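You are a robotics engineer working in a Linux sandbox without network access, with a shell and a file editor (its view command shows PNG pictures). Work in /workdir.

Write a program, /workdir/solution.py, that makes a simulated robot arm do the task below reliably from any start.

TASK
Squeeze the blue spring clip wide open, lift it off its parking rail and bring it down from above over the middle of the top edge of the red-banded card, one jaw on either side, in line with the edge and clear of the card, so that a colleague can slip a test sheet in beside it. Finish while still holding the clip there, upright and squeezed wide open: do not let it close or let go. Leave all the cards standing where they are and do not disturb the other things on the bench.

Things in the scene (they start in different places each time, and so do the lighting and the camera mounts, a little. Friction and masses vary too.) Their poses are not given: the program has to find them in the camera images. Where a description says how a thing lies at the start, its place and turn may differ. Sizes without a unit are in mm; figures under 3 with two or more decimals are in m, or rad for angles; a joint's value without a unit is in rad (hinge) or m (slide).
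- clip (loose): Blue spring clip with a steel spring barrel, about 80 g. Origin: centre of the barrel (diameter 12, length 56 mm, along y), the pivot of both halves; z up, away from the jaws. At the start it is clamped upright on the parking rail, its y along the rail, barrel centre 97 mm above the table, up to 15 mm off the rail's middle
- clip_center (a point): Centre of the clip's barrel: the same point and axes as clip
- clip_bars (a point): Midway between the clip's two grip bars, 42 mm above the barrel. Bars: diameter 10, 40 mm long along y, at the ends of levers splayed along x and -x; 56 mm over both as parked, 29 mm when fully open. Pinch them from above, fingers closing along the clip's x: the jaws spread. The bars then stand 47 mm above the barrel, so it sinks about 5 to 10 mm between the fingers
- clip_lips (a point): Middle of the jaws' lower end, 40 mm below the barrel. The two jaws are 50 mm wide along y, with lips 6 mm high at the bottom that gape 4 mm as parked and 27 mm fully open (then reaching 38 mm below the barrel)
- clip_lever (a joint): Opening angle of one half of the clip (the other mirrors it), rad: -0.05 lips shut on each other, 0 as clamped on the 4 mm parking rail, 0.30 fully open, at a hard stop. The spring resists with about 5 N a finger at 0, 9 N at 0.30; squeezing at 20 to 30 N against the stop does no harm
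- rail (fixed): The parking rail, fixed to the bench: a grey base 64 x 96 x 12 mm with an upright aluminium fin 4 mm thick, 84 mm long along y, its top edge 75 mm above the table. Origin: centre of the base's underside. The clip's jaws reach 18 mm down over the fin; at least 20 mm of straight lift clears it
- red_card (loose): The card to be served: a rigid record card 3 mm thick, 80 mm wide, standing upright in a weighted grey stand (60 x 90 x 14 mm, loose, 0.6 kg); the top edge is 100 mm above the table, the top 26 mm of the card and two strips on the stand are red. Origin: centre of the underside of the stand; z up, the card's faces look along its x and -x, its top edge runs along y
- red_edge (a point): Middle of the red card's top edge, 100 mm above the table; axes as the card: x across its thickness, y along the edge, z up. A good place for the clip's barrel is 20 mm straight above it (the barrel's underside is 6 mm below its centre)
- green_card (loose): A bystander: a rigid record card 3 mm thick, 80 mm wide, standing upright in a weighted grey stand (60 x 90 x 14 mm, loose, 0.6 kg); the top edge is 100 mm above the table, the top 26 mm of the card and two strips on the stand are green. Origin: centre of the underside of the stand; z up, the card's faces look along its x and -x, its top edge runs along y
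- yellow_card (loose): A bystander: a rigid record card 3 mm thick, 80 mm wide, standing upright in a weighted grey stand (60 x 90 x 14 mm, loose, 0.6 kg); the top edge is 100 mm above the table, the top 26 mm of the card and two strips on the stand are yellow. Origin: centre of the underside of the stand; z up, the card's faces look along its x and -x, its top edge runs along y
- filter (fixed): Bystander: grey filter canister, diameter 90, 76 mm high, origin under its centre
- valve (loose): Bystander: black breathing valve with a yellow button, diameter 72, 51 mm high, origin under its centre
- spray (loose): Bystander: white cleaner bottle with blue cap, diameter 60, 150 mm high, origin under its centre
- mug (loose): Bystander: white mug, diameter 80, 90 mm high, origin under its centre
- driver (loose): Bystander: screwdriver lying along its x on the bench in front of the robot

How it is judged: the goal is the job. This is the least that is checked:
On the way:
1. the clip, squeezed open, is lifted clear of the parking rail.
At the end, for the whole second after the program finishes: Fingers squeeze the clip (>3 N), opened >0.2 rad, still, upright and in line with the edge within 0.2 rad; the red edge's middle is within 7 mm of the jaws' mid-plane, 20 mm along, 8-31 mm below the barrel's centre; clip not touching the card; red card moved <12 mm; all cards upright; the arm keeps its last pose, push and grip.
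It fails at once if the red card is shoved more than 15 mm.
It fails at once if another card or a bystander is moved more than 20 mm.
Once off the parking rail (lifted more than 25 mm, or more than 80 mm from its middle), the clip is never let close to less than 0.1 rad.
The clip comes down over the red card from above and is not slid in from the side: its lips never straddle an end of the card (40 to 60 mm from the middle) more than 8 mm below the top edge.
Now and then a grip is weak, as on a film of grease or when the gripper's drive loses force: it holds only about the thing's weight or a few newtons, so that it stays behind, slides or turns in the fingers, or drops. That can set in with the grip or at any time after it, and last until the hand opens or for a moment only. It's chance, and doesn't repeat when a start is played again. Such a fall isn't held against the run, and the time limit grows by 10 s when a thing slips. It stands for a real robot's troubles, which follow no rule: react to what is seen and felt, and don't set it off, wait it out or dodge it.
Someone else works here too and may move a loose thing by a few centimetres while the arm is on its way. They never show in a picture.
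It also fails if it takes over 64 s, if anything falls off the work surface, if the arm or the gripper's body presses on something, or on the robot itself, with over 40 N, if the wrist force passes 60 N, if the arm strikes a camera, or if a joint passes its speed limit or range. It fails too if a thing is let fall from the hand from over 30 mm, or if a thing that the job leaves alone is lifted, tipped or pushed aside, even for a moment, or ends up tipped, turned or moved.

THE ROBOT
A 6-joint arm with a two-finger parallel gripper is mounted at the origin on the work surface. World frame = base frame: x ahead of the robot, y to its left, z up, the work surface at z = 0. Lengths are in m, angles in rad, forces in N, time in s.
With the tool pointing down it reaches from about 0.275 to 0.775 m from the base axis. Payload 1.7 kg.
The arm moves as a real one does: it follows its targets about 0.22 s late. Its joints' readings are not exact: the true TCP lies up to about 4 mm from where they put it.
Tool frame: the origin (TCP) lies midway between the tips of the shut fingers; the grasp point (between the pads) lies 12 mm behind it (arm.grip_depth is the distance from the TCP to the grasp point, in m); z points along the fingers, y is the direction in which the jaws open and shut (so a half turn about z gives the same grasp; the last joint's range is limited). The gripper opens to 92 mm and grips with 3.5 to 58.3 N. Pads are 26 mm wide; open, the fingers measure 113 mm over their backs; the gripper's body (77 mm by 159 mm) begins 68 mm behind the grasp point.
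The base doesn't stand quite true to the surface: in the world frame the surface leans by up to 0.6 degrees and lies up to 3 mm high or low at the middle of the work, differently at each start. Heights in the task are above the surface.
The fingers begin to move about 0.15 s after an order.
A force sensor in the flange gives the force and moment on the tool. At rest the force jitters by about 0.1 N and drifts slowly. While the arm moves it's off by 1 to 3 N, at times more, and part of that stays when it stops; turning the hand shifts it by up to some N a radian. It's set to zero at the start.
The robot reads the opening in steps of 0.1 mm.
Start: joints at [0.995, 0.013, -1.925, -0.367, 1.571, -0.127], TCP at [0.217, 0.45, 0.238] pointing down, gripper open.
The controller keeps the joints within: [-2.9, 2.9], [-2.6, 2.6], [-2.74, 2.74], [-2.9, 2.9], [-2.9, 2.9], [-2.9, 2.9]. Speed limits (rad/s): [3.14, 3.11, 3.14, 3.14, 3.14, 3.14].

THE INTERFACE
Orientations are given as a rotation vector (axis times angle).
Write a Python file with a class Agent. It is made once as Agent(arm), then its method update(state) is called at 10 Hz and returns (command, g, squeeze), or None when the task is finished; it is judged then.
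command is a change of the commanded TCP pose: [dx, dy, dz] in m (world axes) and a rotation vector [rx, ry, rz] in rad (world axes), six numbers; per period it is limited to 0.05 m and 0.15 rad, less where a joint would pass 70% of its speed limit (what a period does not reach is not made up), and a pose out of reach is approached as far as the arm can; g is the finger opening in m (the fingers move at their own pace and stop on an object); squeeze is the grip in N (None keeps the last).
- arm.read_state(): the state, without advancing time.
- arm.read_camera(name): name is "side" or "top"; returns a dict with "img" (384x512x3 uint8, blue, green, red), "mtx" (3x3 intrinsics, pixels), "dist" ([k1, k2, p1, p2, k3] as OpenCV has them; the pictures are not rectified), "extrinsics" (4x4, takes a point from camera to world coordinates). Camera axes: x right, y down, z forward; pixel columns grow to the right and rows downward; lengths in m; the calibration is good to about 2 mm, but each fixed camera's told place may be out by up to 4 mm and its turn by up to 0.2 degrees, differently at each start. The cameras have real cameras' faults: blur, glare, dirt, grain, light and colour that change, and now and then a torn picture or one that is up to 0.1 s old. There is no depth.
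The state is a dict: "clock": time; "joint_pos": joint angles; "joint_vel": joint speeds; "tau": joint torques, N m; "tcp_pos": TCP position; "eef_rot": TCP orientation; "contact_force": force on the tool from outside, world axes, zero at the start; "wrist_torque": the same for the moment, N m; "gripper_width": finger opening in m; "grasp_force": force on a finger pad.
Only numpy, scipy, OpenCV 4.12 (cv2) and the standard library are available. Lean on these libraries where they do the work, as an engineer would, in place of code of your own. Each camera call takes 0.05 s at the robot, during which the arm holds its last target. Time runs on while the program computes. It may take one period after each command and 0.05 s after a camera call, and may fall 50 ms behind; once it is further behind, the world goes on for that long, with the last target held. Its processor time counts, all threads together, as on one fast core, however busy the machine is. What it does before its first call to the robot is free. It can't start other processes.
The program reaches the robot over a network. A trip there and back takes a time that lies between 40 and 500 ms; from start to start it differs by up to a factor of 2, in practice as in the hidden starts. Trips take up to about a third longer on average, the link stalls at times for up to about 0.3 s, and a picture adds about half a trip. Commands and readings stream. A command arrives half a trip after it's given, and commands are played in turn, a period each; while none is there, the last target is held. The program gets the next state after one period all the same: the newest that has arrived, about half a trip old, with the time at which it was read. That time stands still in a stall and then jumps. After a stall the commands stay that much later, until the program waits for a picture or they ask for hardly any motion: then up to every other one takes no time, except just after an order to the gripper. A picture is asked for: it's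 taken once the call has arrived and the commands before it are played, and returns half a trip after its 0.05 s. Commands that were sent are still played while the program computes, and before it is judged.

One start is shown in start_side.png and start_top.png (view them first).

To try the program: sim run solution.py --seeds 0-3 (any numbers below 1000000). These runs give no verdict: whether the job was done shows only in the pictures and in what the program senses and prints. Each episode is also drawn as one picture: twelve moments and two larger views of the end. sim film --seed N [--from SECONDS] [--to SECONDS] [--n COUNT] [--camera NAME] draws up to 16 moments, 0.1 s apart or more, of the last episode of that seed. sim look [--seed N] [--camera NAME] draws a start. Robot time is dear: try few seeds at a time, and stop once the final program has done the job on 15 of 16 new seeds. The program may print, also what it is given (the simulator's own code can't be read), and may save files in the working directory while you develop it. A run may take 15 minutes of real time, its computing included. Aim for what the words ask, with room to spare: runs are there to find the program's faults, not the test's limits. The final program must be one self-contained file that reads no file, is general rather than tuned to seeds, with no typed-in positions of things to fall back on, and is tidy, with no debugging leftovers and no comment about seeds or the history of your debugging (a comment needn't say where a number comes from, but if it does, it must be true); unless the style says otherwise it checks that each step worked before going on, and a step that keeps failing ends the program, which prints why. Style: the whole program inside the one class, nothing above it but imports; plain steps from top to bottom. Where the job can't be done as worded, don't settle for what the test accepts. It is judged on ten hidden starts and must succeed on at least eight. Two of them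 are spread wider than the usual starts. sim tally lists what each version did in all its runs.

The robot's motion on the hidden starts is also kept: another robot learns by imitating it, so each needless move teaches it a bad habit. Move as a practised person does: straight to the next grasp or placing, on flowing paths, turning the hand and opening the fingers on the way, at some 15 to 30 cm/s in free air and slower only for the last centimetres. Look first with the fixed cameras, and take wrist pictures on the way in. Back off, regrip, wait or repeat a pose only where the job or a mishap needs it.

View /workdir/start_side.png

View /workdir/start_top.png

```bash
cd /workdir; ls -la; sim --help; sim run --help; sim look --help; sim film --help; nproc; python -V
```

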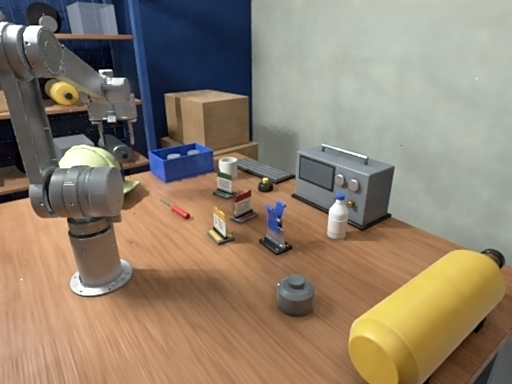

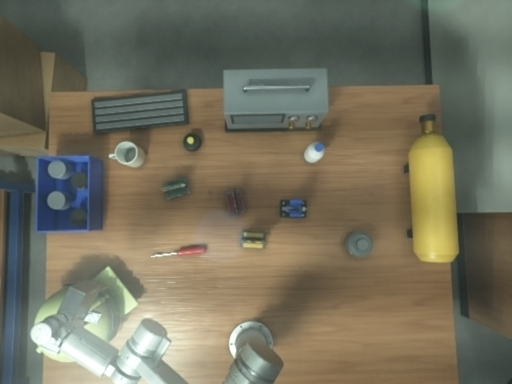

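```text
total 468
drwxr-xr-x  3 agent agent   4096 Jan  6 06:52 .
drwxr-xr-x 23 root  root    4096 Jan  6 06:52 ..
drwxr-xr-x  2 agent agent   4096 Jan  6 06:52 pics
-rw-r--r--  1 agent agent 251065 Jan  1  1970 start_side.png
-rw-r--r--  1 agent agent 209553 Jan  1  1970 start_top.png
usage: sim [-h] {run,look,film,tally} ...

positional arguments:
  {run,look,film,tally}

options:
  -h, --help            show this help message and exit
usage: sim run [-h] [--seeds SEEDS] [--film] program

positional arguments:
  program

options:
  -h, --help     show this help message and exit
  --seeds SEEDS
  --film
usage: sim look [-h] [--seed SEED] [--camera CAMERA]

options:
  -h, --help       show this help message and exit
  --seed SEED
  --camera CAMERA
usage: sim film [-h] [--seed SEED] [--from START] [--to STOP] [--n N]
                [--camera CAMERA]

options:
  -h, --help       show this help message and exit
  --seed SEED
  --from START
  --to STOP
  --n N
  --camera CAMERA
4
Python 3.13.15
```

```bash
cd /workdir; mkdir -p d; cat > grab.py <<'E'
import numpy as np, pickle, time, os, glob
class Agent:
    def __init__(s, arm):
        s.arm=arm
        print([a for a in dir(arm) if not a.startswith('_')], arm.grip_depth)
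        st=arm.read_state(); print(st)
        out={'state':st,'side':[],'top':[]}
        for i in range(3):
            for c in ('side','top'):
                out[c].append(arm.read_camera(c)); print(arm.read_state()['clock'])
        for c in ('side','top'):
            print({k:v for k,v in out[c][0].items() if k!='img'})
        n=len(glob.glob('/workdir/d/g*.pkl'))
        pickle.dump(out,open('/workdir/d/g%d_%d.pkl'%(n,os.getpid()),'wb'))
    def update(s,state):
        return None
E
sim run grab.py --seeds 0; ls d pics; sim look --seed 1; python -c "import matplotlib"
```

```text
seed 0: ran (3.6 s)
  peaks (forces smoothed over 0.04 s; joint_speed as a share of its limit): {'wrist_N': 0.03, 'joint_speed': 0.0}
  printed:
    ['MotionError', 'grip_depth', 'read_camera', 'read_state'] 0.0115
    {'clock': 0.0, 'joint_pos': array([ 0.99518616,  0.01329049, -1.92597779, -0.36719469,  1.5708021 ,
           -0.12683829]), 'joint_vel': array([ 0.00048665, -0.00041182, -0.00118347, -0.00073628, -0.00075181,
            0.00018596]), 'tau': array([-5.01449870e-03, -1.74064630e+01,  1.54894147e+01, -3.19382172e+00,
           -1.28068260e-02,  1.00399804e-02]), 'tcp_pos': array([0.21679533, 0.4502687 , 0.23797081]), 'eef_rot': array([ 2.65958895e+00,  1.67118071e+00, -1.82368160e-03]), 'contact_force': array([0., 0., 0.]), 'wrist_torque': array([-7.07645476e-05, -9.95679792e-04,  6.02297061e-04]), 'grasp_force': 0.0, 'gripper_width': 0.091875}
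    0.275
    0.6417
    1.0417
    1.425
    1.8
    2.175
    {'mtx': array([[340.704,   0.   , 255.5  ],
           [  0.   , 340.704, 191.5  ],
           [  0.   ,   0.   ,   1.   ]]), 'dist': array([-0.05,  0.06,  0.  ,  0.  ,  0.  ]), 'extrinsics': array([[ 0.79569334, -0.22776187,  0.56124561, -0.10401774],
           [-0.60566438, -0.30919311,  0.73319185, -0.88260311],
           [ 0.00654013, -0.92332234, -0.38397015,  0.54747365],
           [ 0.        ,  0.        ,  0.        ,  1.        ]])}
    {'mtx': array([[338.624,   0.   , 255.5  ],
           [  0.   , 338.624, 191.5  ],
           [  0.   ,   0.   ,   1.   ]]), 'dist': array([-0.05,  0.06,  0.  ,  0.  ,  0.  ]), 'extrinsics': array([[-0.00592959, -0.99670965,  0.08083757,  0.44361481],
           [-0.99997702,  0.00617592,  0.00279742, -0.0442503 ],
           [-0.00328746, -0.08081912, -0.99672336,  1.24406659],
           [ 0.        ,  0.        ,  0.        ,  1.        ]])}
1 run
d:
g0_867.pkl

pics:
picture: /workdir/pics/look_1.png
Traceback (most recent call last):
  File "<string>", line 1, in <module>
    import matplotlib
ModuleNotFoundError: No module named 'matplotlib'
```

```bash
cd /workdir; sim run grab.py --seeds 1-11 | grep -E "^seed|^    [0-9]"| paste -sd' ' | fold -w 200; ls d pics; cat > zoom.py <<'E'
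import pickle,glob,cv2,numpy as np
fs=sorted(glob.glob('d/g*.pkl'))
for c in ('side','top'):
    ims=[pickle.load(open(f,'rb'))[c][0]['img'] for f in fs][:12]
    cv2.imwrite(f'pics/all_{c}.png',np.vstack([np.hstack(ims[i:i+3]) for i in range(0,len(ims),3)]))
d=pickle.load(open(fs[0],'rb'))
a=cv2.resize(d['side'][0]['img'][160:270,190:320],None,fx=8,fy=8,interpolation=cv2.INTER_CUBIC)
b=cv2.resize(d['top'][0]['img'][160:270,190:320],None,fx=8,fy=8,interpolation=cv2.INTER_CUBIC)
cv2.imwrite('pics/z.png',np.hstack([a,b]))
E
python zoom.py
```

View /workdir/pics/z.png

View /workdir/pics/all_side.png

View /workdir/pics/all_top.png

```text
seed 1: ran (3.82 s)     0.3083     0.7167     1.1417     1.5583     1.9667     2.4 seed 2: ran (4.23 s)     0.3333     0.825     1.3167     1.8083     2.2917     2.7917 seed 3: ran (4.14 s)     0.333
3     0.8083     1.2833     1.75     2.2167     2.7 seed 4: ran (2.99 s)     0.2083     0.4833     0.7667     1.05     1.3333     1.6167 seed 5: ran (3.33 s)     0.2417     0.575     0.925     1.2583 
    1.6     1.9333 seed 6: ran (3.16 s)     0.225     0.525     0.8417     1.15     1.4583     1.775 seed 7: ran (4.04 s)     0.325     0.7833     1.2417     1.6917     2.1583     2.5917 seed 8: ran (
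3.73 s)     0.3     0.6917     1.1     1.5083     1.9     2.2 seed 9: ran (3.59 s)     0.2667     0.6333     1.05     1.4333     1.8083     2.1833 seed 10: ran (3.33 s)     0.225     0.5667     0.8833
     1.2833     1.6083     1.925 seed 11: ran (4.13 s)     0.3417     0.8083     1.2833     1.7583     2.225     2.7
d:
g0_867.pkl
g10_3613.pkl
g11_3718.pkl
g1_1258.pkl
g2_1259.pkl
g3_1257.pkl
g4_1255.pkl
g5_2382.pkl
g6_2487.pkl
g7_2490.pkl
g8_2493.pkl
g9_3519.pkl

pics:
look_1.png
```

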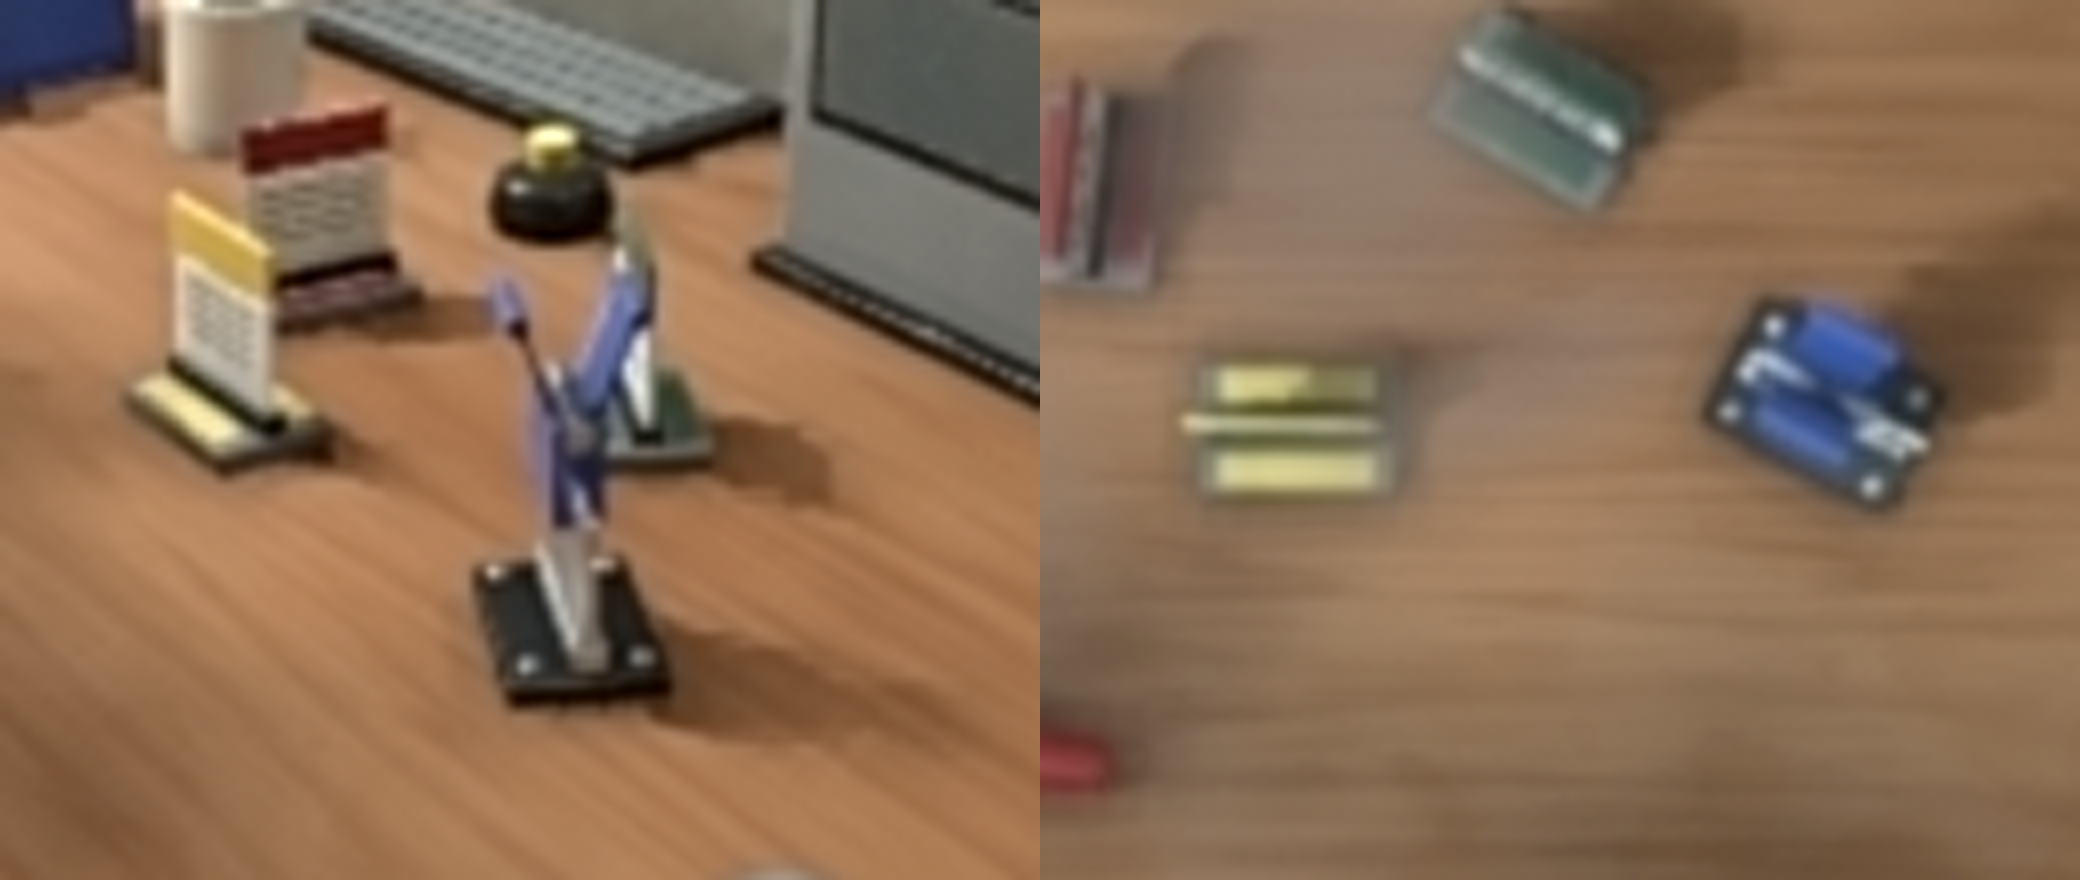

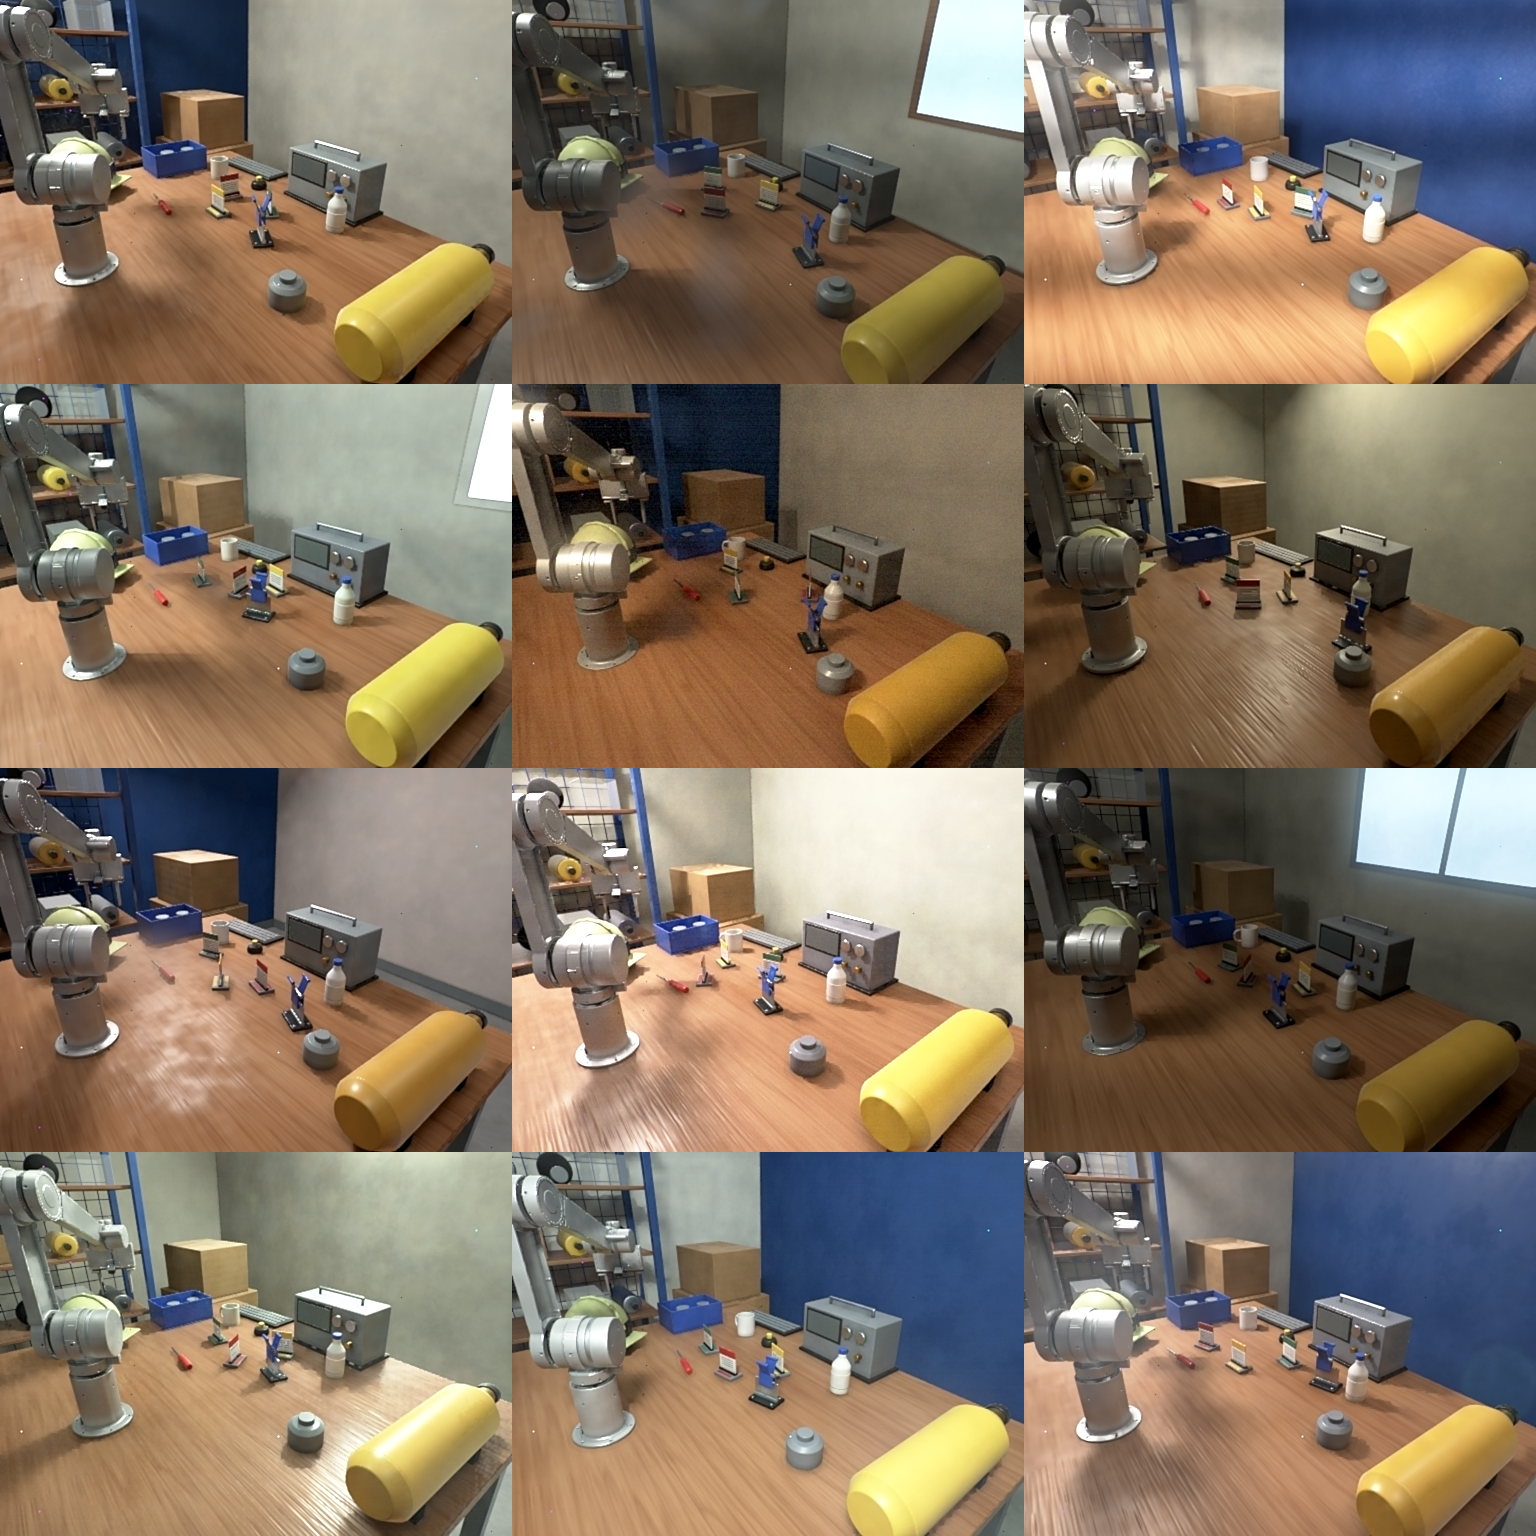

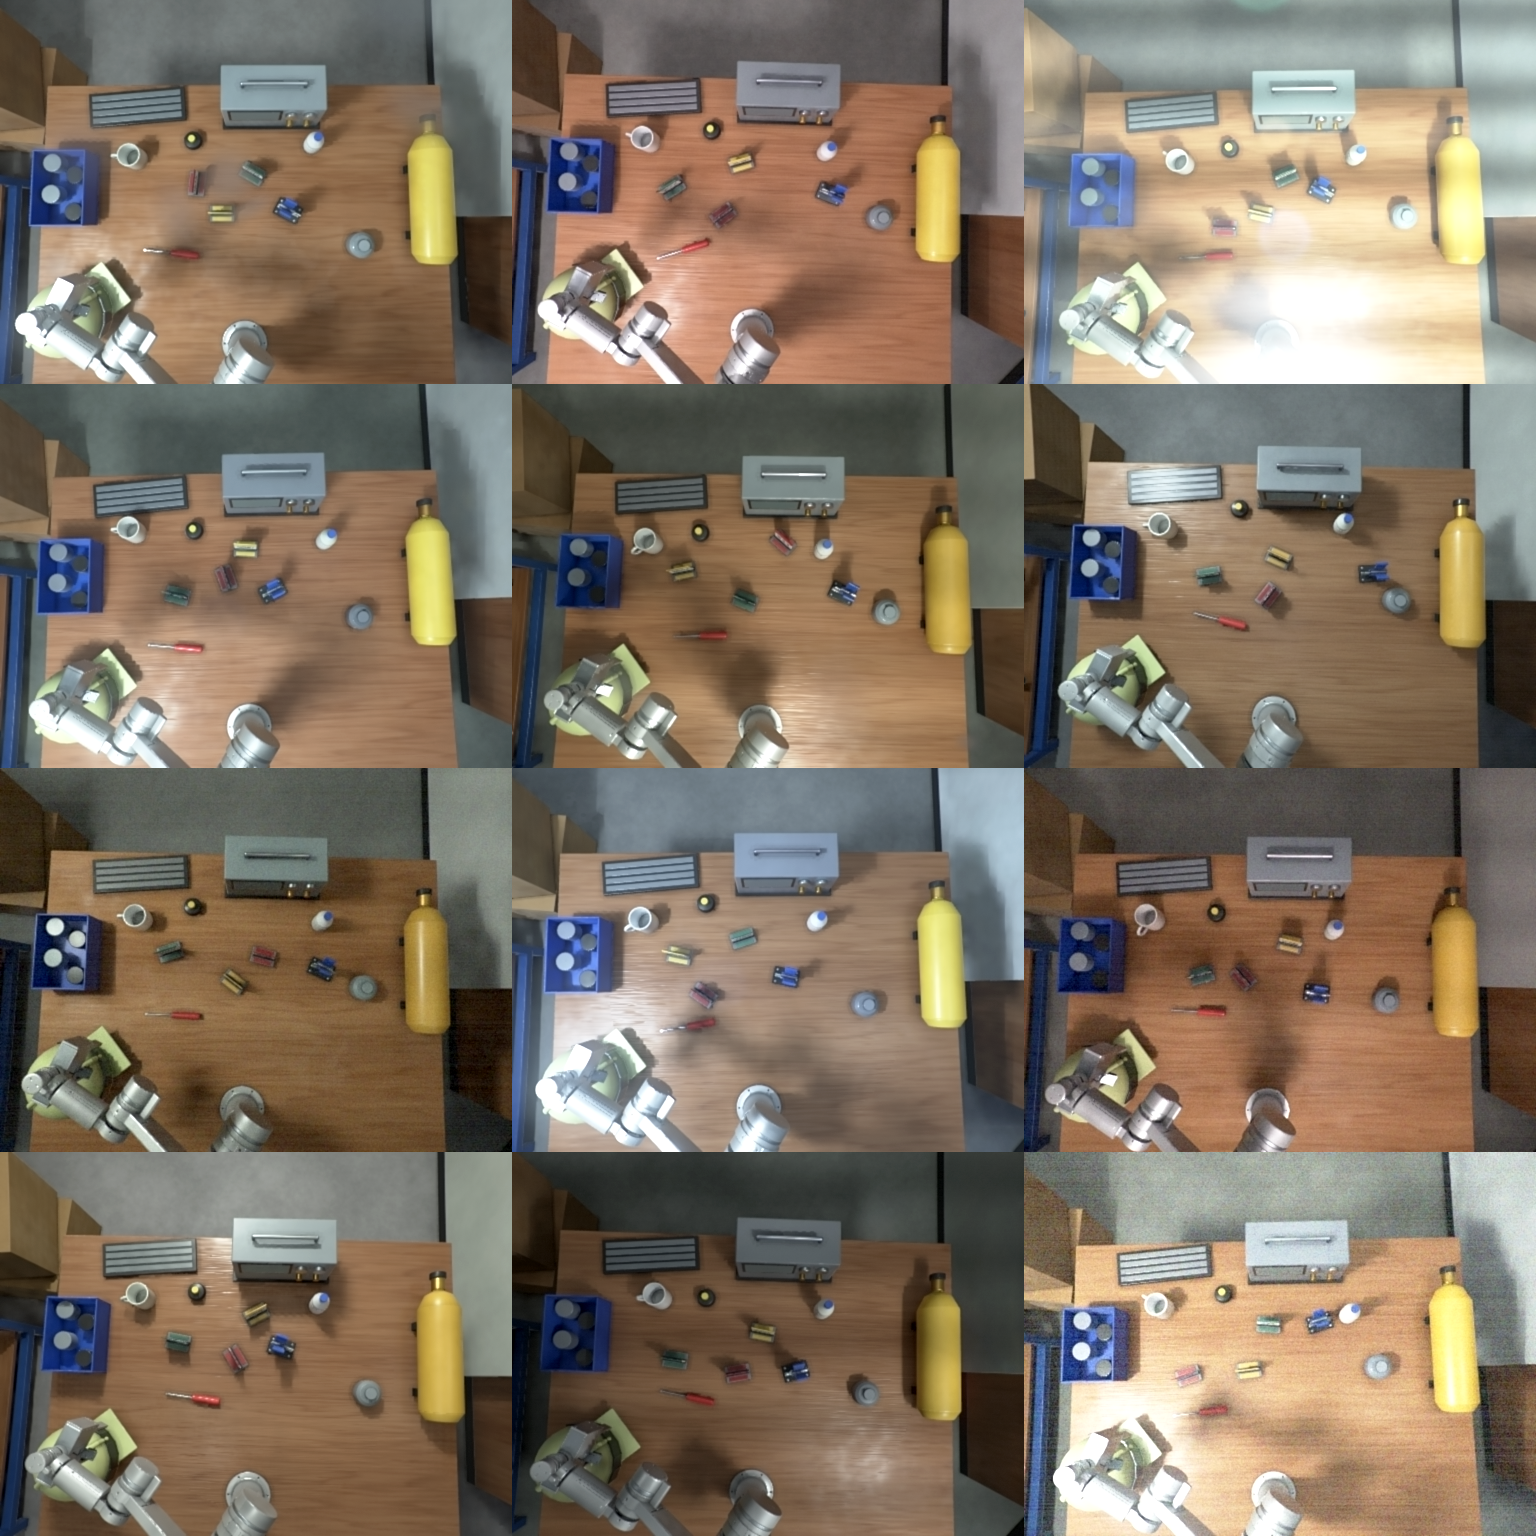

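```bash
cd /workdir; cat > zoom2.py <<'E'
import pickle,glob,cv2,numpy as np
fs=sorted(glob.glob('d/g*.pkl'))
def L(i,c): 
    d=pickle.load(open(fs[i],'rb')); return np.mean([x['img'] for x in d[c]],0).astype(np.uint8)
def cr(i,c,x,y,w=36,h=42): return cv2.resize(L(i,c)[y-h:y+h,x-w:x+w],None,fx=7,fy=7,interpolation=cv2.INTER_LANCZOS4)
r1=[cr(10,'side',255,225),cr(11,'side',305,215),cr(6,'side',290,230),cr(3,'side',258,205)]
r2=[cr(10,'side',210,200),cr(11,'side',200,200),cr(5,'side',225,205),cr(9,'side',255,210)]
cv2.imwrite('pics/z.png',np.vstack([np.hstack(r1),np.hstack(r2)]))
print(cv2.imread('pics/look_1.png').shape)
E
python zoom2.py; sim look --camera foo
```

View /workdir/pics/z.png

View /workdir/pics/look_1.png

```text
(384, 512, 3)
refused: cameras: side, top
```

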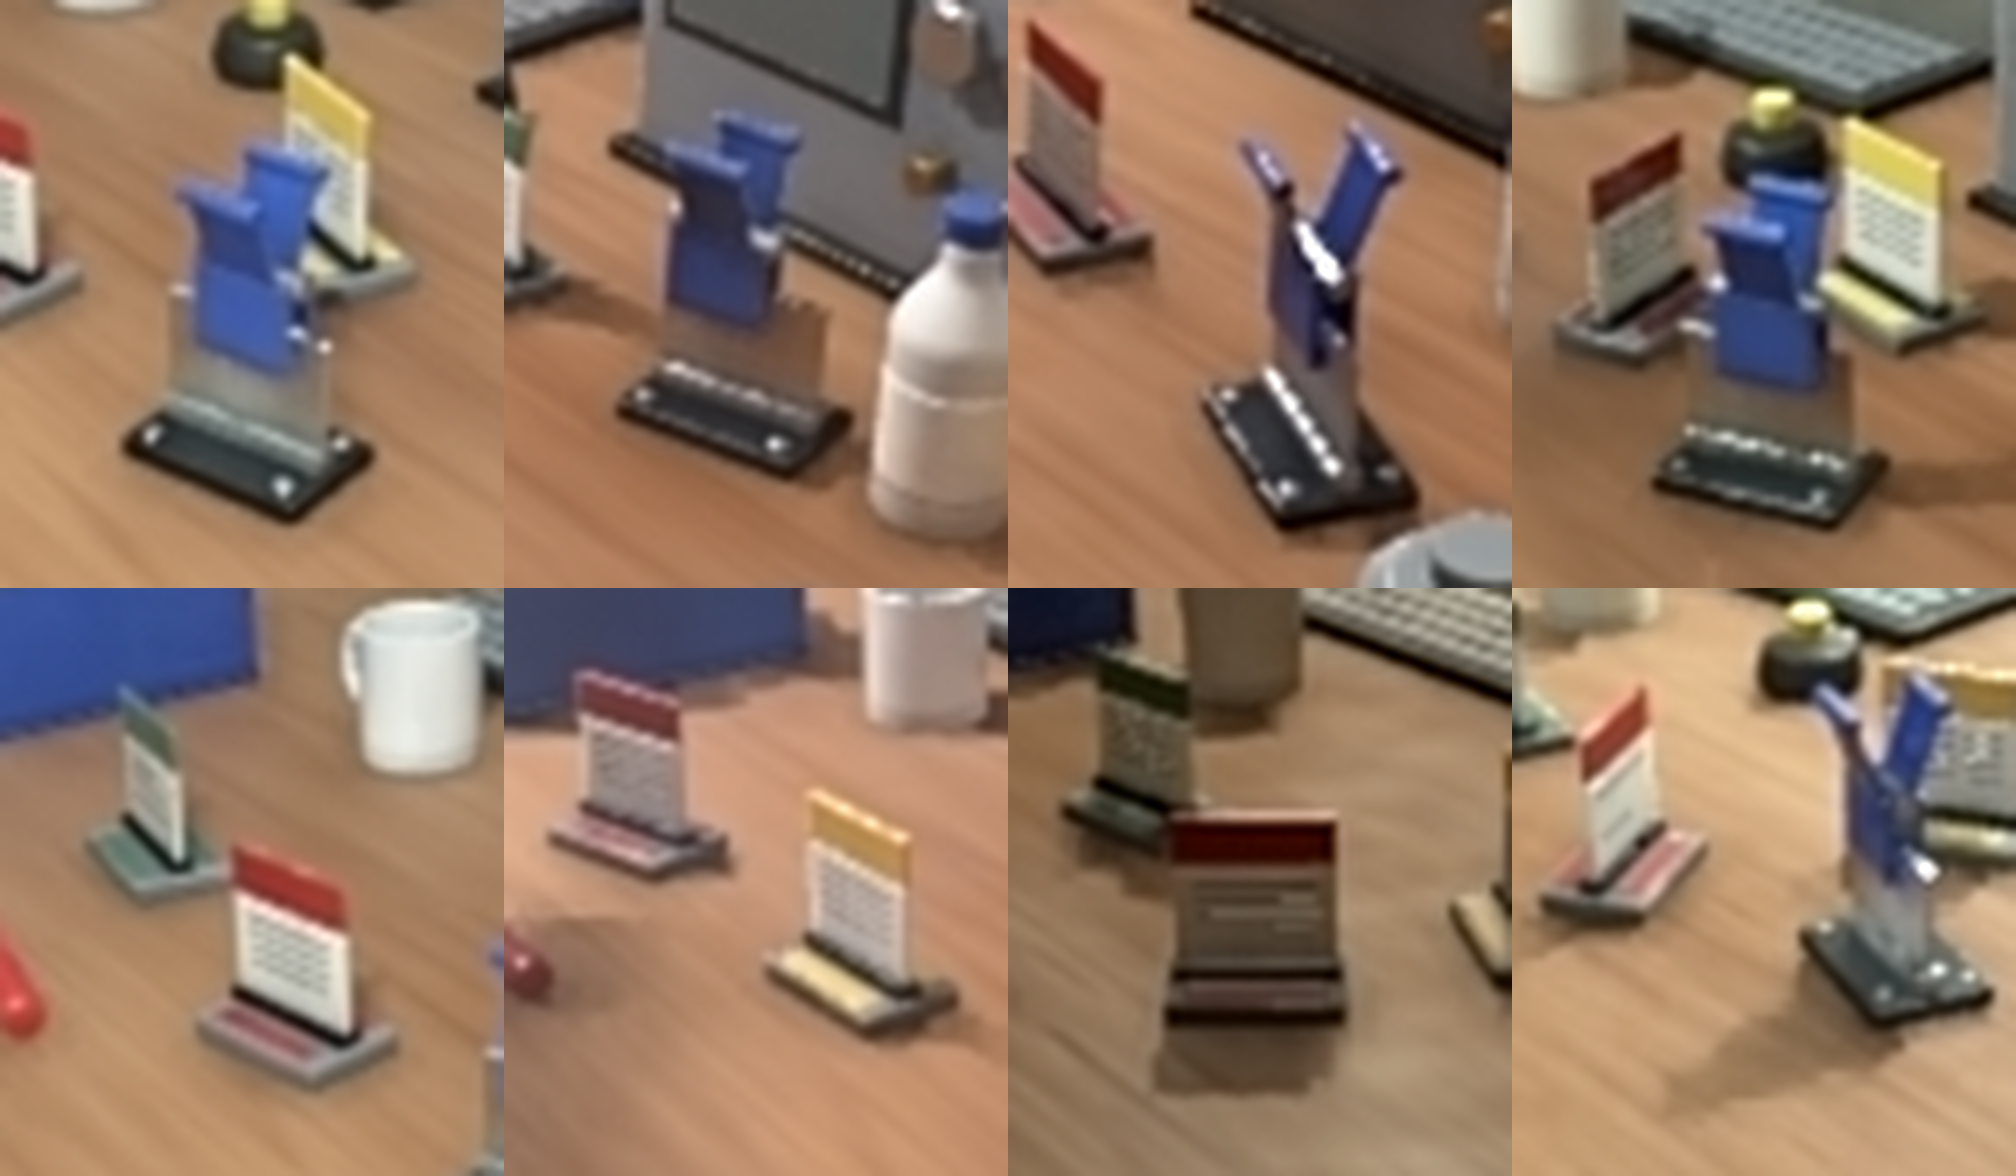

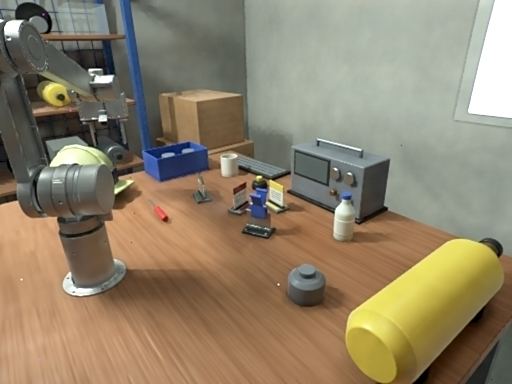

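```bash
cd /workdir; cat > vis.py <<'E'
import cv2, numpy as np
from scipy.spatial.transform import Rotation
from scipy import ndimage
class V:
    G=dict(sx=17.5,sw=15,sl=72,hw=11,hl=84,hh=8,lw=30,lt=3.5,l0=5,jx=8,jt=3,jx2=5.5,jz=1,scx=22,scy=36,fw=11,fh=5)
    CORNERS=np.array([[x,y,z] for x in(-.5,.5) for y in(-.5,.5) for z in(-.5,.5)])
    FACES=np.array([[0,1,3,2],[4,6,7,5],[0,4,5,1],[2,3,7,6],[0,2,6,4],[1,5,7,3]])
    def box(s,layer,paint,c,size,lean=0.):
        R=Rotation.from_rotvec([0,lean,0]).as_matrix()
        return layer,paint,((s.CORNERS*size)@R.T+c)/1000
    def plate(s,layer,paint,a,b,t,w):
        d=np.subtract(b,a)
        return s.box(layer,paint,[(a[0]+b[0])/2,0,(a[1]+b[1])/2],[t,w,np.hypot(*d)],np.arctan2(*d))
    def card_model(s):
        g=s.G
        return [s.box(0,'stand',[0,0,-93],[60,90,14]),
          s.box(1,'strip',[g['sx'],0,-85.8],[g['sw'],g['sl'],.4]),s.box(1,'strip',[-g['sx'],0,-85.8],[g['sw'],g['sl'],.4]),
          s.box(2,'slot',[0,0,-86+g['hh']/2],[g['hw'],g['hl'],g['hh']]),
          s.box(3,'card',[0,0,(-86+g['hh']-26)/2],[3,80,60-g['hh']]),s.box(4,'band',[0,0,-13],[3,80,26])]
    def rail_model(s):
        g=s.G
        return [s.box(0,'base',[0,0,-91],[64,96,12])]+[s.box(1,'screw',[i*g['scx'],j*g['scy'],-84],[7,7,2]) for i in(-1,1) for j in (-1,1)]+[
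          s.box(2,'foot',[0,0,-85+g['fh']/2],[g['fw'],84,g['fh']]),s.box(3,'fin',[0,0,(-107+g['fh'])/2],[4,84,63-g['fh']])]
    def clip_model(s,ang):
        g=s.G
        m=[s.box(3,'barrel',[0,0,0],[10.5,56,10.5])]
        for k in(-1,1):
            R=Rotation.from_rotvec([0,-k*ang,0]).as_matrix()
            for l,p,c in [s.plate(3,f'jaw{k}',(k*g['jx2'],-40),(k*g['jx'],g['jz']),g['jt'],50),
                      s.box(3,f'jaw{k}',[k*4,0,-37],[4,50,6]),
                      s.plate(4,f'lever{k}',(k*g['l0'],3),(k*23,42),g['lt'],g['lw']),
                      s.box(5,'bar',[k*23,0,42],[9,40,9])]:
                m.append((l,p,c@R.T))
        return m
    def project(s,cam,P):
        T=cam['extrinsics']; q=(P-T[:3,3])@T[:3,:3]
        u=q[...,:2]/q[...,2:]; r2=(u*u).sum(-1,keepdims=True); k=cam['dist']
        u=u*(1+k[0]*r2+k[1]*r2**2+k[4]*r2**3)
        return u*np.diag(cam['mtx'])[:2]+cam['mtx'][:2,2]
    def place(s,m,p,R):
        return [(l,t,c@R.T+p) for l,t,c in m]
    def Rz(s,a): return Rotation.from_rotvec([0,0,a]).as_matrix()
    def rectify(s,cam,z):
        xs=np.arange(.2,.8,.003); ys=np.arange(-.52,.52,.003)
        P=np.stack(np.broadcast_arrays(xs[:,None],ys[None],z),-1)
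        return P,cv2.remap(cam['img'].astype(np.float32),s.project(cam,P).astype(np.float32),None,cv2.INTER_LINEAR)
    def blobs(s,cam):
        P,im=s.rectify(cam,.014)
        im=cv2.GaussianBlur(im,(0,0),.8)
        bg=cv2.medianBlur(im.astype(np.uint8),71).astype(np.float32)
        L=np.log(im+8)-np.log(bg+8)
        b,g,r=L.transpose(2,0,1)
        odd=np.hypot(r-g,g-b)
        tab=np.log(bg+8); sc=np.hypot(tab[...,2]-tab[...,1],tab[...,1]-tab[...,0])
        odd=np.clip(odd/np.maximum(.6*sc,.08),0,1)
        u=np.arange(-24,25)*3.
        S=[];yaws=np.arange(0,np.pi,np.pi/24)
        for a in yaws:
            x=np.abs(u[:,None]*np.cos(a)+u*np.sin(a)); y=np.abs(-u[:,None]*np.sin(a)+u*np.cos(a))
            d=np.maximum(x-31,y-46)
            ins=((d<0)&(d>-18))*1.; ring=((d>1)&(d<14))*1.
            S.append(cv2.filter2D(odd,-1,ins/ins.sum()-ring/ring.sum()))
        S=np.array(S); best=S.max(0)
        red=cv2.blur(np.clip(r-2*g+b,0,1),(17,17)); blue=cv2.blur(np.clip(b-g,0,2),(21,21))
        red=cv2.blur(np.clip(np.minimum(r-g+.5*(tab[...,2]-tab[...,1]),b-g),0,1),(17,17))
        out=[]
        for i,j in np.argwhere((best==ndimage.maximum_filter(best,21))&(best>.3)):
            out.append((best[i,j],P[i,j,:2],yaws[S[:,i,j].argmax()],red[i,j],blue[i,j]))
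        return sorted(out,key=lambda t:-t[0]),im,odd
if __name__=='__main__':
    import pickle,glob,time
    v=V(); ims=[]
    for f in sorted(glob.glob('d/g*.pkl')):
        d=pickle.load(open(f,'rb')); t=time.time(); o,im,odd=v.blobs(d['top'][0]); print(f,round(time.time()-t,3))
        for q in o: print('   %.2f (%.3f %.3f) yaw %.2f red %.2f blue %.2f'%(q[0],*q[1],q[2],q[3],q[4]))
        ims.append(np.hstack([im,np.repeat(odd[...,None],3,2)*255]))
    cv2.imwrite('pics/z.png',np.vstack([np.hstack(ims[i:i+2]) for i in range(0,12,2)]))
E
python vis.py
```

View /workdir/pics/z.png

```text
d/g0_867.pkl 0.183
   0.64 (0.611 -0.028) yaw 2.62 red 0.00 blue 0.15
   0.60 (0.464 0.080) yaw 3.01 red 0.00 blue 0.00
   0.59 (0.575 0.173) yaw 1.44 red 0.12 blue 0.18
   0.59 (0.728 -0.256) yaw 0.79 red 0.00 blue 0.34
   0.58 (0.473 -0.157) yaw 2.62 red 0.00 blue 0.56
   0.52 (0.344 -0.433) yaw 1.31 red 0.00 blue 0.29
   0.43 (0.317 0.215) yaw 0.26 red 0.11 blue 0.09
   0.43 (0.668 0.410) yaw 0.79 red 0.00 blue 0.19
   0.42 (0.746 0.185) yaw 0.79 red 0.01 blue 0.05
   0.37 (0.590 0.509) yaw 0.79 red 0.00 blue 0.00
d/g10_3613.pkl 0.175
   0.72 (0.677 -0.265) yaw 0.79 red 0.00 blue 0.33
   0.72 (0.524 0.311) yaw 0.52 red 0.00 blue 0.17
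   0.68 (0.425 0.119) yaw 0.65 red 0.20 blue 0.23
   0.66 (0.623 0.059) yaw 0.26 red 0.00 blue 0.00
   0.59 (0.512 -0.307) yaw 1.18 red 0.00 blue 0.56
   0.55 (0.437 -0.457) yaw 0.79 red 0.00 blue 0.28
   0.44 (0.719 0.440) yaw 0.52 red 0.00 blue 0.25
   0.42 (0.800 -0.169) yaw 0.00 red 0.02 blue 0.06
   0.38 (0.800 -0.037) yaw 1.44 red 0.04 blue 0.11
   0.38 (0.743 0.194) yaw 3.01 red 0.02 blue 0.04
   0.36 (0.320 0.221) yaw 0.39 red 0.08 blue 0.07
   0.34 (0.797 0.026) yaw 3.01 red 0.02 blue 0.15
   0.34 (0.800 -0.232) yaw 0.13 red 0.02 blue 0.08
d/g11_3718.pkl 0.182
   0.60 (0.680 -0.310) yaw 0.79 red 0.00 blue 0.20
   0.60 (0.410 0.188) yaw 3.01 red 0.09 blue 0.18
   0.56 (0.602 -0.037) yaw 0.52 red 0.00 blue 0.11
   0.52 (0.710 0.173) yaw 1.83 red 0.00 blue 0.08
   0.46 (0.545 -0.172) yaw 2.62 red 0.00 blue 0.29
   0.45 (0.656 0.347) yaw 2.36 red 0.00 blue 0.15
   0.43 (0.800 0.035) yaw 0.13 red 0.00 blue 0.14
   0.41 (0.452 -0.460) yaw 1.31 red 0.00 blue 0.19
   0.36 (0.296 0.203) yaw 0.13 red 0.08 blue 0.07
   0.33 (0.434 0.014) yaw 1.05 red 0.01 blue 0.09
   0.33 (0.413 -0.088) yaw 2.36 red 0.01 blue 0.07
   0.32 (0.800 -0.109) yaw 0.00 red 0.00 blue 0.13
d/g1_1258.pkl 0.168
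   0.70 (0.677 -0.298) yaw 0.79 red 0.00 blue 0.27
   0.70 (0.644 0.008) yaw 3.01 red 0.00 blue 0.02
   0.69 (0.536 0.083) yaw 1.83 red 0.14 blue 0.21
   0.58 (0.476 0.263) yaw 2.88 red 0.00 blue 0.16
   0.56 (0.494 -0.106) yaw 2.09 red 0.00 blue 0.50
   0.48 (0.389 -0.427) yaw 1.83 red 0.00 blue 0.28
   0.47 (0.725 0.203) yaw 1.44 red 0.00 blue 0.06
   0.45 (0.710 0.431) yaw 2.88 red 0.00 blue 0.19
   0.43 (0.800 -0.226) yaw 0.00 red 0.01 blue 0.13
   0.41 (0.278 0.221) yaw 2.75 red 0.09 blue 0.07
   0.38 (0.236 0.509) yaw 2.36 red 0.00 blue 0.01
   0.35 (0.797 0.038) yaw 3.01 red 0.00 blue 0.20
   0.35 (0.791 -0.169) yaw 0.26 red 0.02 blue 0.11
   0.33 (0.797 -0.277) yaw 3.01 red 0.01 blue 0.08
d/g2_1259.pkl 0.154
   0.74 (0.455 0.062) yaw 2.75 red 0.00 blue 0.14
   0.67 (0.653 -0.232) yaw 0.79 red 0.00 blue 0.31
   0.60 (0.488 -0.325) yaw 1.18 red 0.00 blue 0.50
   0.56 (0.674 -0.079) yaw 2.36 red 0.15 blue 0.21
   0.53 (0.425 -0.454) yaw 0.79 red 0.00 blue 0.30
   0.49 (0.563 0.299) yaw 0.26 red 0.00 blue 0.03
   0.44 (0.326 0.176) yaw 2.88 red 0.10 blue 0.08
   0.42 (0.671 0.425) yaw 2.36 red 0.00 blue 0.22
   0.38 (0.698 0.254) yaw 0.79 red 0.02 blue 0.04
   0.36 (0.212 0.467) yaw 2.36 red 0.00 blue 0.01
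   0.32 (0.251 0.503) yaw 2.36 red 0.00 blue 0.02
   0.32 (0.740 -0.193) yaw 0.13 red 0.00 blue 0.00
d/g3_1257.pkl 0.157
   0.71 (0.449 0.029) yaw 0.92 red 0.18 blue 0.21
   0.69 (0.518 0.251) yaw 0.13 red 0.00 blue 0.14
   0.52 (0.590 -0.004) yaw 2.75 red 0.00 blue 0.00
   0.51 (0.704 0.449) yaw 0.52 red 0.00 blue 0.08
   0.49 (0.728 -0.250) yaw 0.79 red 0.00 blue 0.29
   0.49 (0.437 -0.460) yaw 1.44 red 0.00 blue 0.26
   0.48 (0.548 -0.388) yaw 1.44 red 0.00 blue 0.52
   0.47 (0.542 -0.349) yaw 0.39 red 0.00 blue 0.40
   0.45 (0.797 0.152) yaw 1.70 red 0.00 blue 0.03
   0.45 (0.338 0.149) yaw 3.01 red 0.10 blue 0.09
   0.43 (0.212 0.470) yaw 2.36 red 0.00 blue 0.00
   0.41 (0.251 0.506) yaw 2.36 red 0.00 blue 0.01
   0.39 (0.752 -0.091) yaw 0.00 red 0.00 blue 0.00
d/g4_1255.pkl 0.152
   0.74 (0.569 0.281) yaw 0.39 red 0.00 blue 0.22
   0.71 (0.560 -0.067) yaw 2.88 red 0.30 blue 0.31
   0.68 (0.701 -0.292) yaw 0.79 red 0.00 blue 0.44
   0.58 (0.521 -0.307) yaw 1.31 red 0.00 blue 0.67
   0.51 (0.713 0.425) yaw 0.79 red 0.00 blue 0.29
   0.51 (0.443 -0.451) yaw 0.79 red 0.00 blue 0.35
   0.46 (0.740 0.194) yaw 2.75 red 0.01 blue 0.06
   0.43 (0.626 0.518) yaw 1.57 red 0.00 blue 0.00
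   0.41 (0.800 -0.280) yaw 0.13 red 0.00 blue 0.01
   0.38 (0.800 -0.061) yaw 0.13 red 0.00 blue 0.01
   0.36 (0.800 -0.016) yaw 0.13 red 0.00 blue 0.01
   0.36 (0.350 0.212) yaw 3.01 red 0.12 blue 0.10
   0.35 (0.461 0.044) yaw 2.49 red 0.00 blue 0.01
   0.35 (0.800 -0.136) yaw 0.13 red 0.01 blue 0.02
   0.34 (0.209 0.449) yaw 2.36 red 0.00 blue 0.03
   0.31 (0.800 -0.196) yaw 0.00 red 0.01 blue 0.01
d/g5_2382.pkl 0.157
   0.67 (0.674 -0.226) yaw 0.79 red 0.00 blue 0.26
   0.59 (0.551 0.287) yaw 2.88 red 0.00 blue 0.01
   0.59 (0.467 -0.124) yaw 1.31 red 0.00 blue 0.52
   0.57 (0.611 0.053) yaw 0.26 red 0.00 blue 0.12
   0.51 (0.743 0.194) yaw 0.52 red 0.00 blue 0.08
   0.48 (0.800 0.035) yaw 0.13 red 0.00 blue 0.13
   0.46 (0.374 -0.376) yaw 0.79 red 0.00 blue 0.24
   0.46 (0.362 -0.412) yaw 1.44 red 0.00 blue 0.23
   0.42 (0.401 0.173) yaw 0.79 red 0.05 blue 0.18
   0.40 (0.296 0.197) yaw 0.26 red 0.08 blue 0.07
   0.37 (0.686 0.410) yaw 2.36 red 0.00 blue 0.16
   0.36 (0.794 -0.238) yaw 0.26 red 0.00 blue 0.07
   0.34 (0.476 0.515) yaw 1.70 red 0.01 blue 0.08
d/g6_2487.pkl 0.147
   0.73 (0.485 0.245) yaw 0.26 red 0.00 blue 0.22
   0.72 (0.479 0.092) yaw 2.36 red 0.26 blue 0.31
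   0.64 (0.659 -0.244) yaw 0.79 red 0.00 blue 0.37
   0.62 (0.422 -0.181) yaw 2.88 red 0.00 blue 0.59
   0.52 (0.404 -0.442) yaw 2.36 red 0.00 blue 0.35
   0.49 (0.800 0.029) yaw 0.13 red 0.02 blue 0.28
   0.45 (0.608 -0.082) yaw 2.88 red 0.00 blue 0.05
   0.43 (0.674 0.446) yaw 0.39 red 0.00 blue 0.31
   0.40 (0.350 0.203) yaw 2.75 red 0.11 blue 0.09
   0.35 (0.707 0.215) yaw 0.79 red 0.03 blue 0.04
d/g7_2490.pkl 0.156
   0.73 (0.539 0.272) yaw 3.01 red 0.00 blue 0.16
   0.71 (0.485 0.059) yaw 2.09 red 0.21 blue 0.20
   0.65 (0.701 -0.250) yaw 0.79 red 0.00 blue 0.34
   0.60 (0.527 -0.106) yaw 2.88 red 0.00 blue 0.54
   0.54 (0.365 -0.433) yaw 0.79 red 0.00 blue 0.26
   0.50 (0.329 0.152) yaw 2.88 red 0.09 blue 0.08
   0.43 (0.704 0.440) yaw 2.88 red 0.00 blue 0.15
   0.39 (0.650 -0.016) yaw 0.79 red 0.00 blue 0.00
   0.38 (0.245 0.509) yaw 2.36 red 0.00 blue 0.00
   0.36 (0.722 0.215) yaw 1.70 red 0.00 blue 0.04
   0.35 (0.743 0.008) yaw 0.26 red 0.00 blue 0.00
d/g8_2493.pkl 0.145
   0.72 (0.473 0.290) yaw 3.01 red 0.00 blue 0.16
   0.72 (0.428 0.059) yaw 0.13 red 0.25 blue 0.23
   0.69 (0.677 -0.256) yaw 0.79 red 0.00 blue 0.31
   0.65 (0.578 -0.028) yaw 3.01 red 0.00 blue 0.00
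   0.58 (0.431 -0.157) yaw 0.13 red 0.00 blue 0.47
   0.54 (0.356 -0.424) yaw 0.79 red 0.00 blue 0.21
   0.49 (0.719 0.389) yaw 0.79 red 0.00 blue 0.29
   0.39 (0.329 0.191) yaw 0.13 red 0.09 blue 0.08
   0.39 (0.719 0.179) yaw 1.18 red 0.01 blue 0.04
   0.38 (0.245 0.509) yaw 2.36 red 0.00 blue 0.00
   0.35 (0.800 0.464) yaw 0.13 red 0.00 blue 0.01
   0.30 (0.785 0.026) yaw 2.36 red 0.00 blue 0.06
d/g9_3519.pkl 0.146
   0.73 (0.623 0.008) yaw 3.01 red 0.00 blue 0.17
   0.63 (0.659 -0.301) yaw 0.52 red 0.00 blue 0.29
   0.61 (0.443 0.305) yaw 0.26 red 0.14 blue 0.18
   0.53 (0.641 -0.196) yaw 2.09 red 0.00 blue 0.50
   0.49 (0.455 0.083) yaw 0.13 red 0.00 blue 0.00
   0.46 (0.452 -0.412) yaw 1.44 red 0.00 blue 0.26
   0.45 (0.695 0.410) yaw 0.79 red 0.00 blue 0.21
   0.37 (0.308 0.212) yaw 2.88 red 0.09 blue 0.07
   0.33 (0.731 0.170) yaw 2.23 red 0.01 blue 0.06
   0.31 (0.278 0.392) yaw 2.09 red 0.00 blue 0.06
[ WARN:0@2.730] global loadsave.cpp:1063 imwrite_ Unsupported depth image for selected encoder is fallbacked to CV_8U.
```

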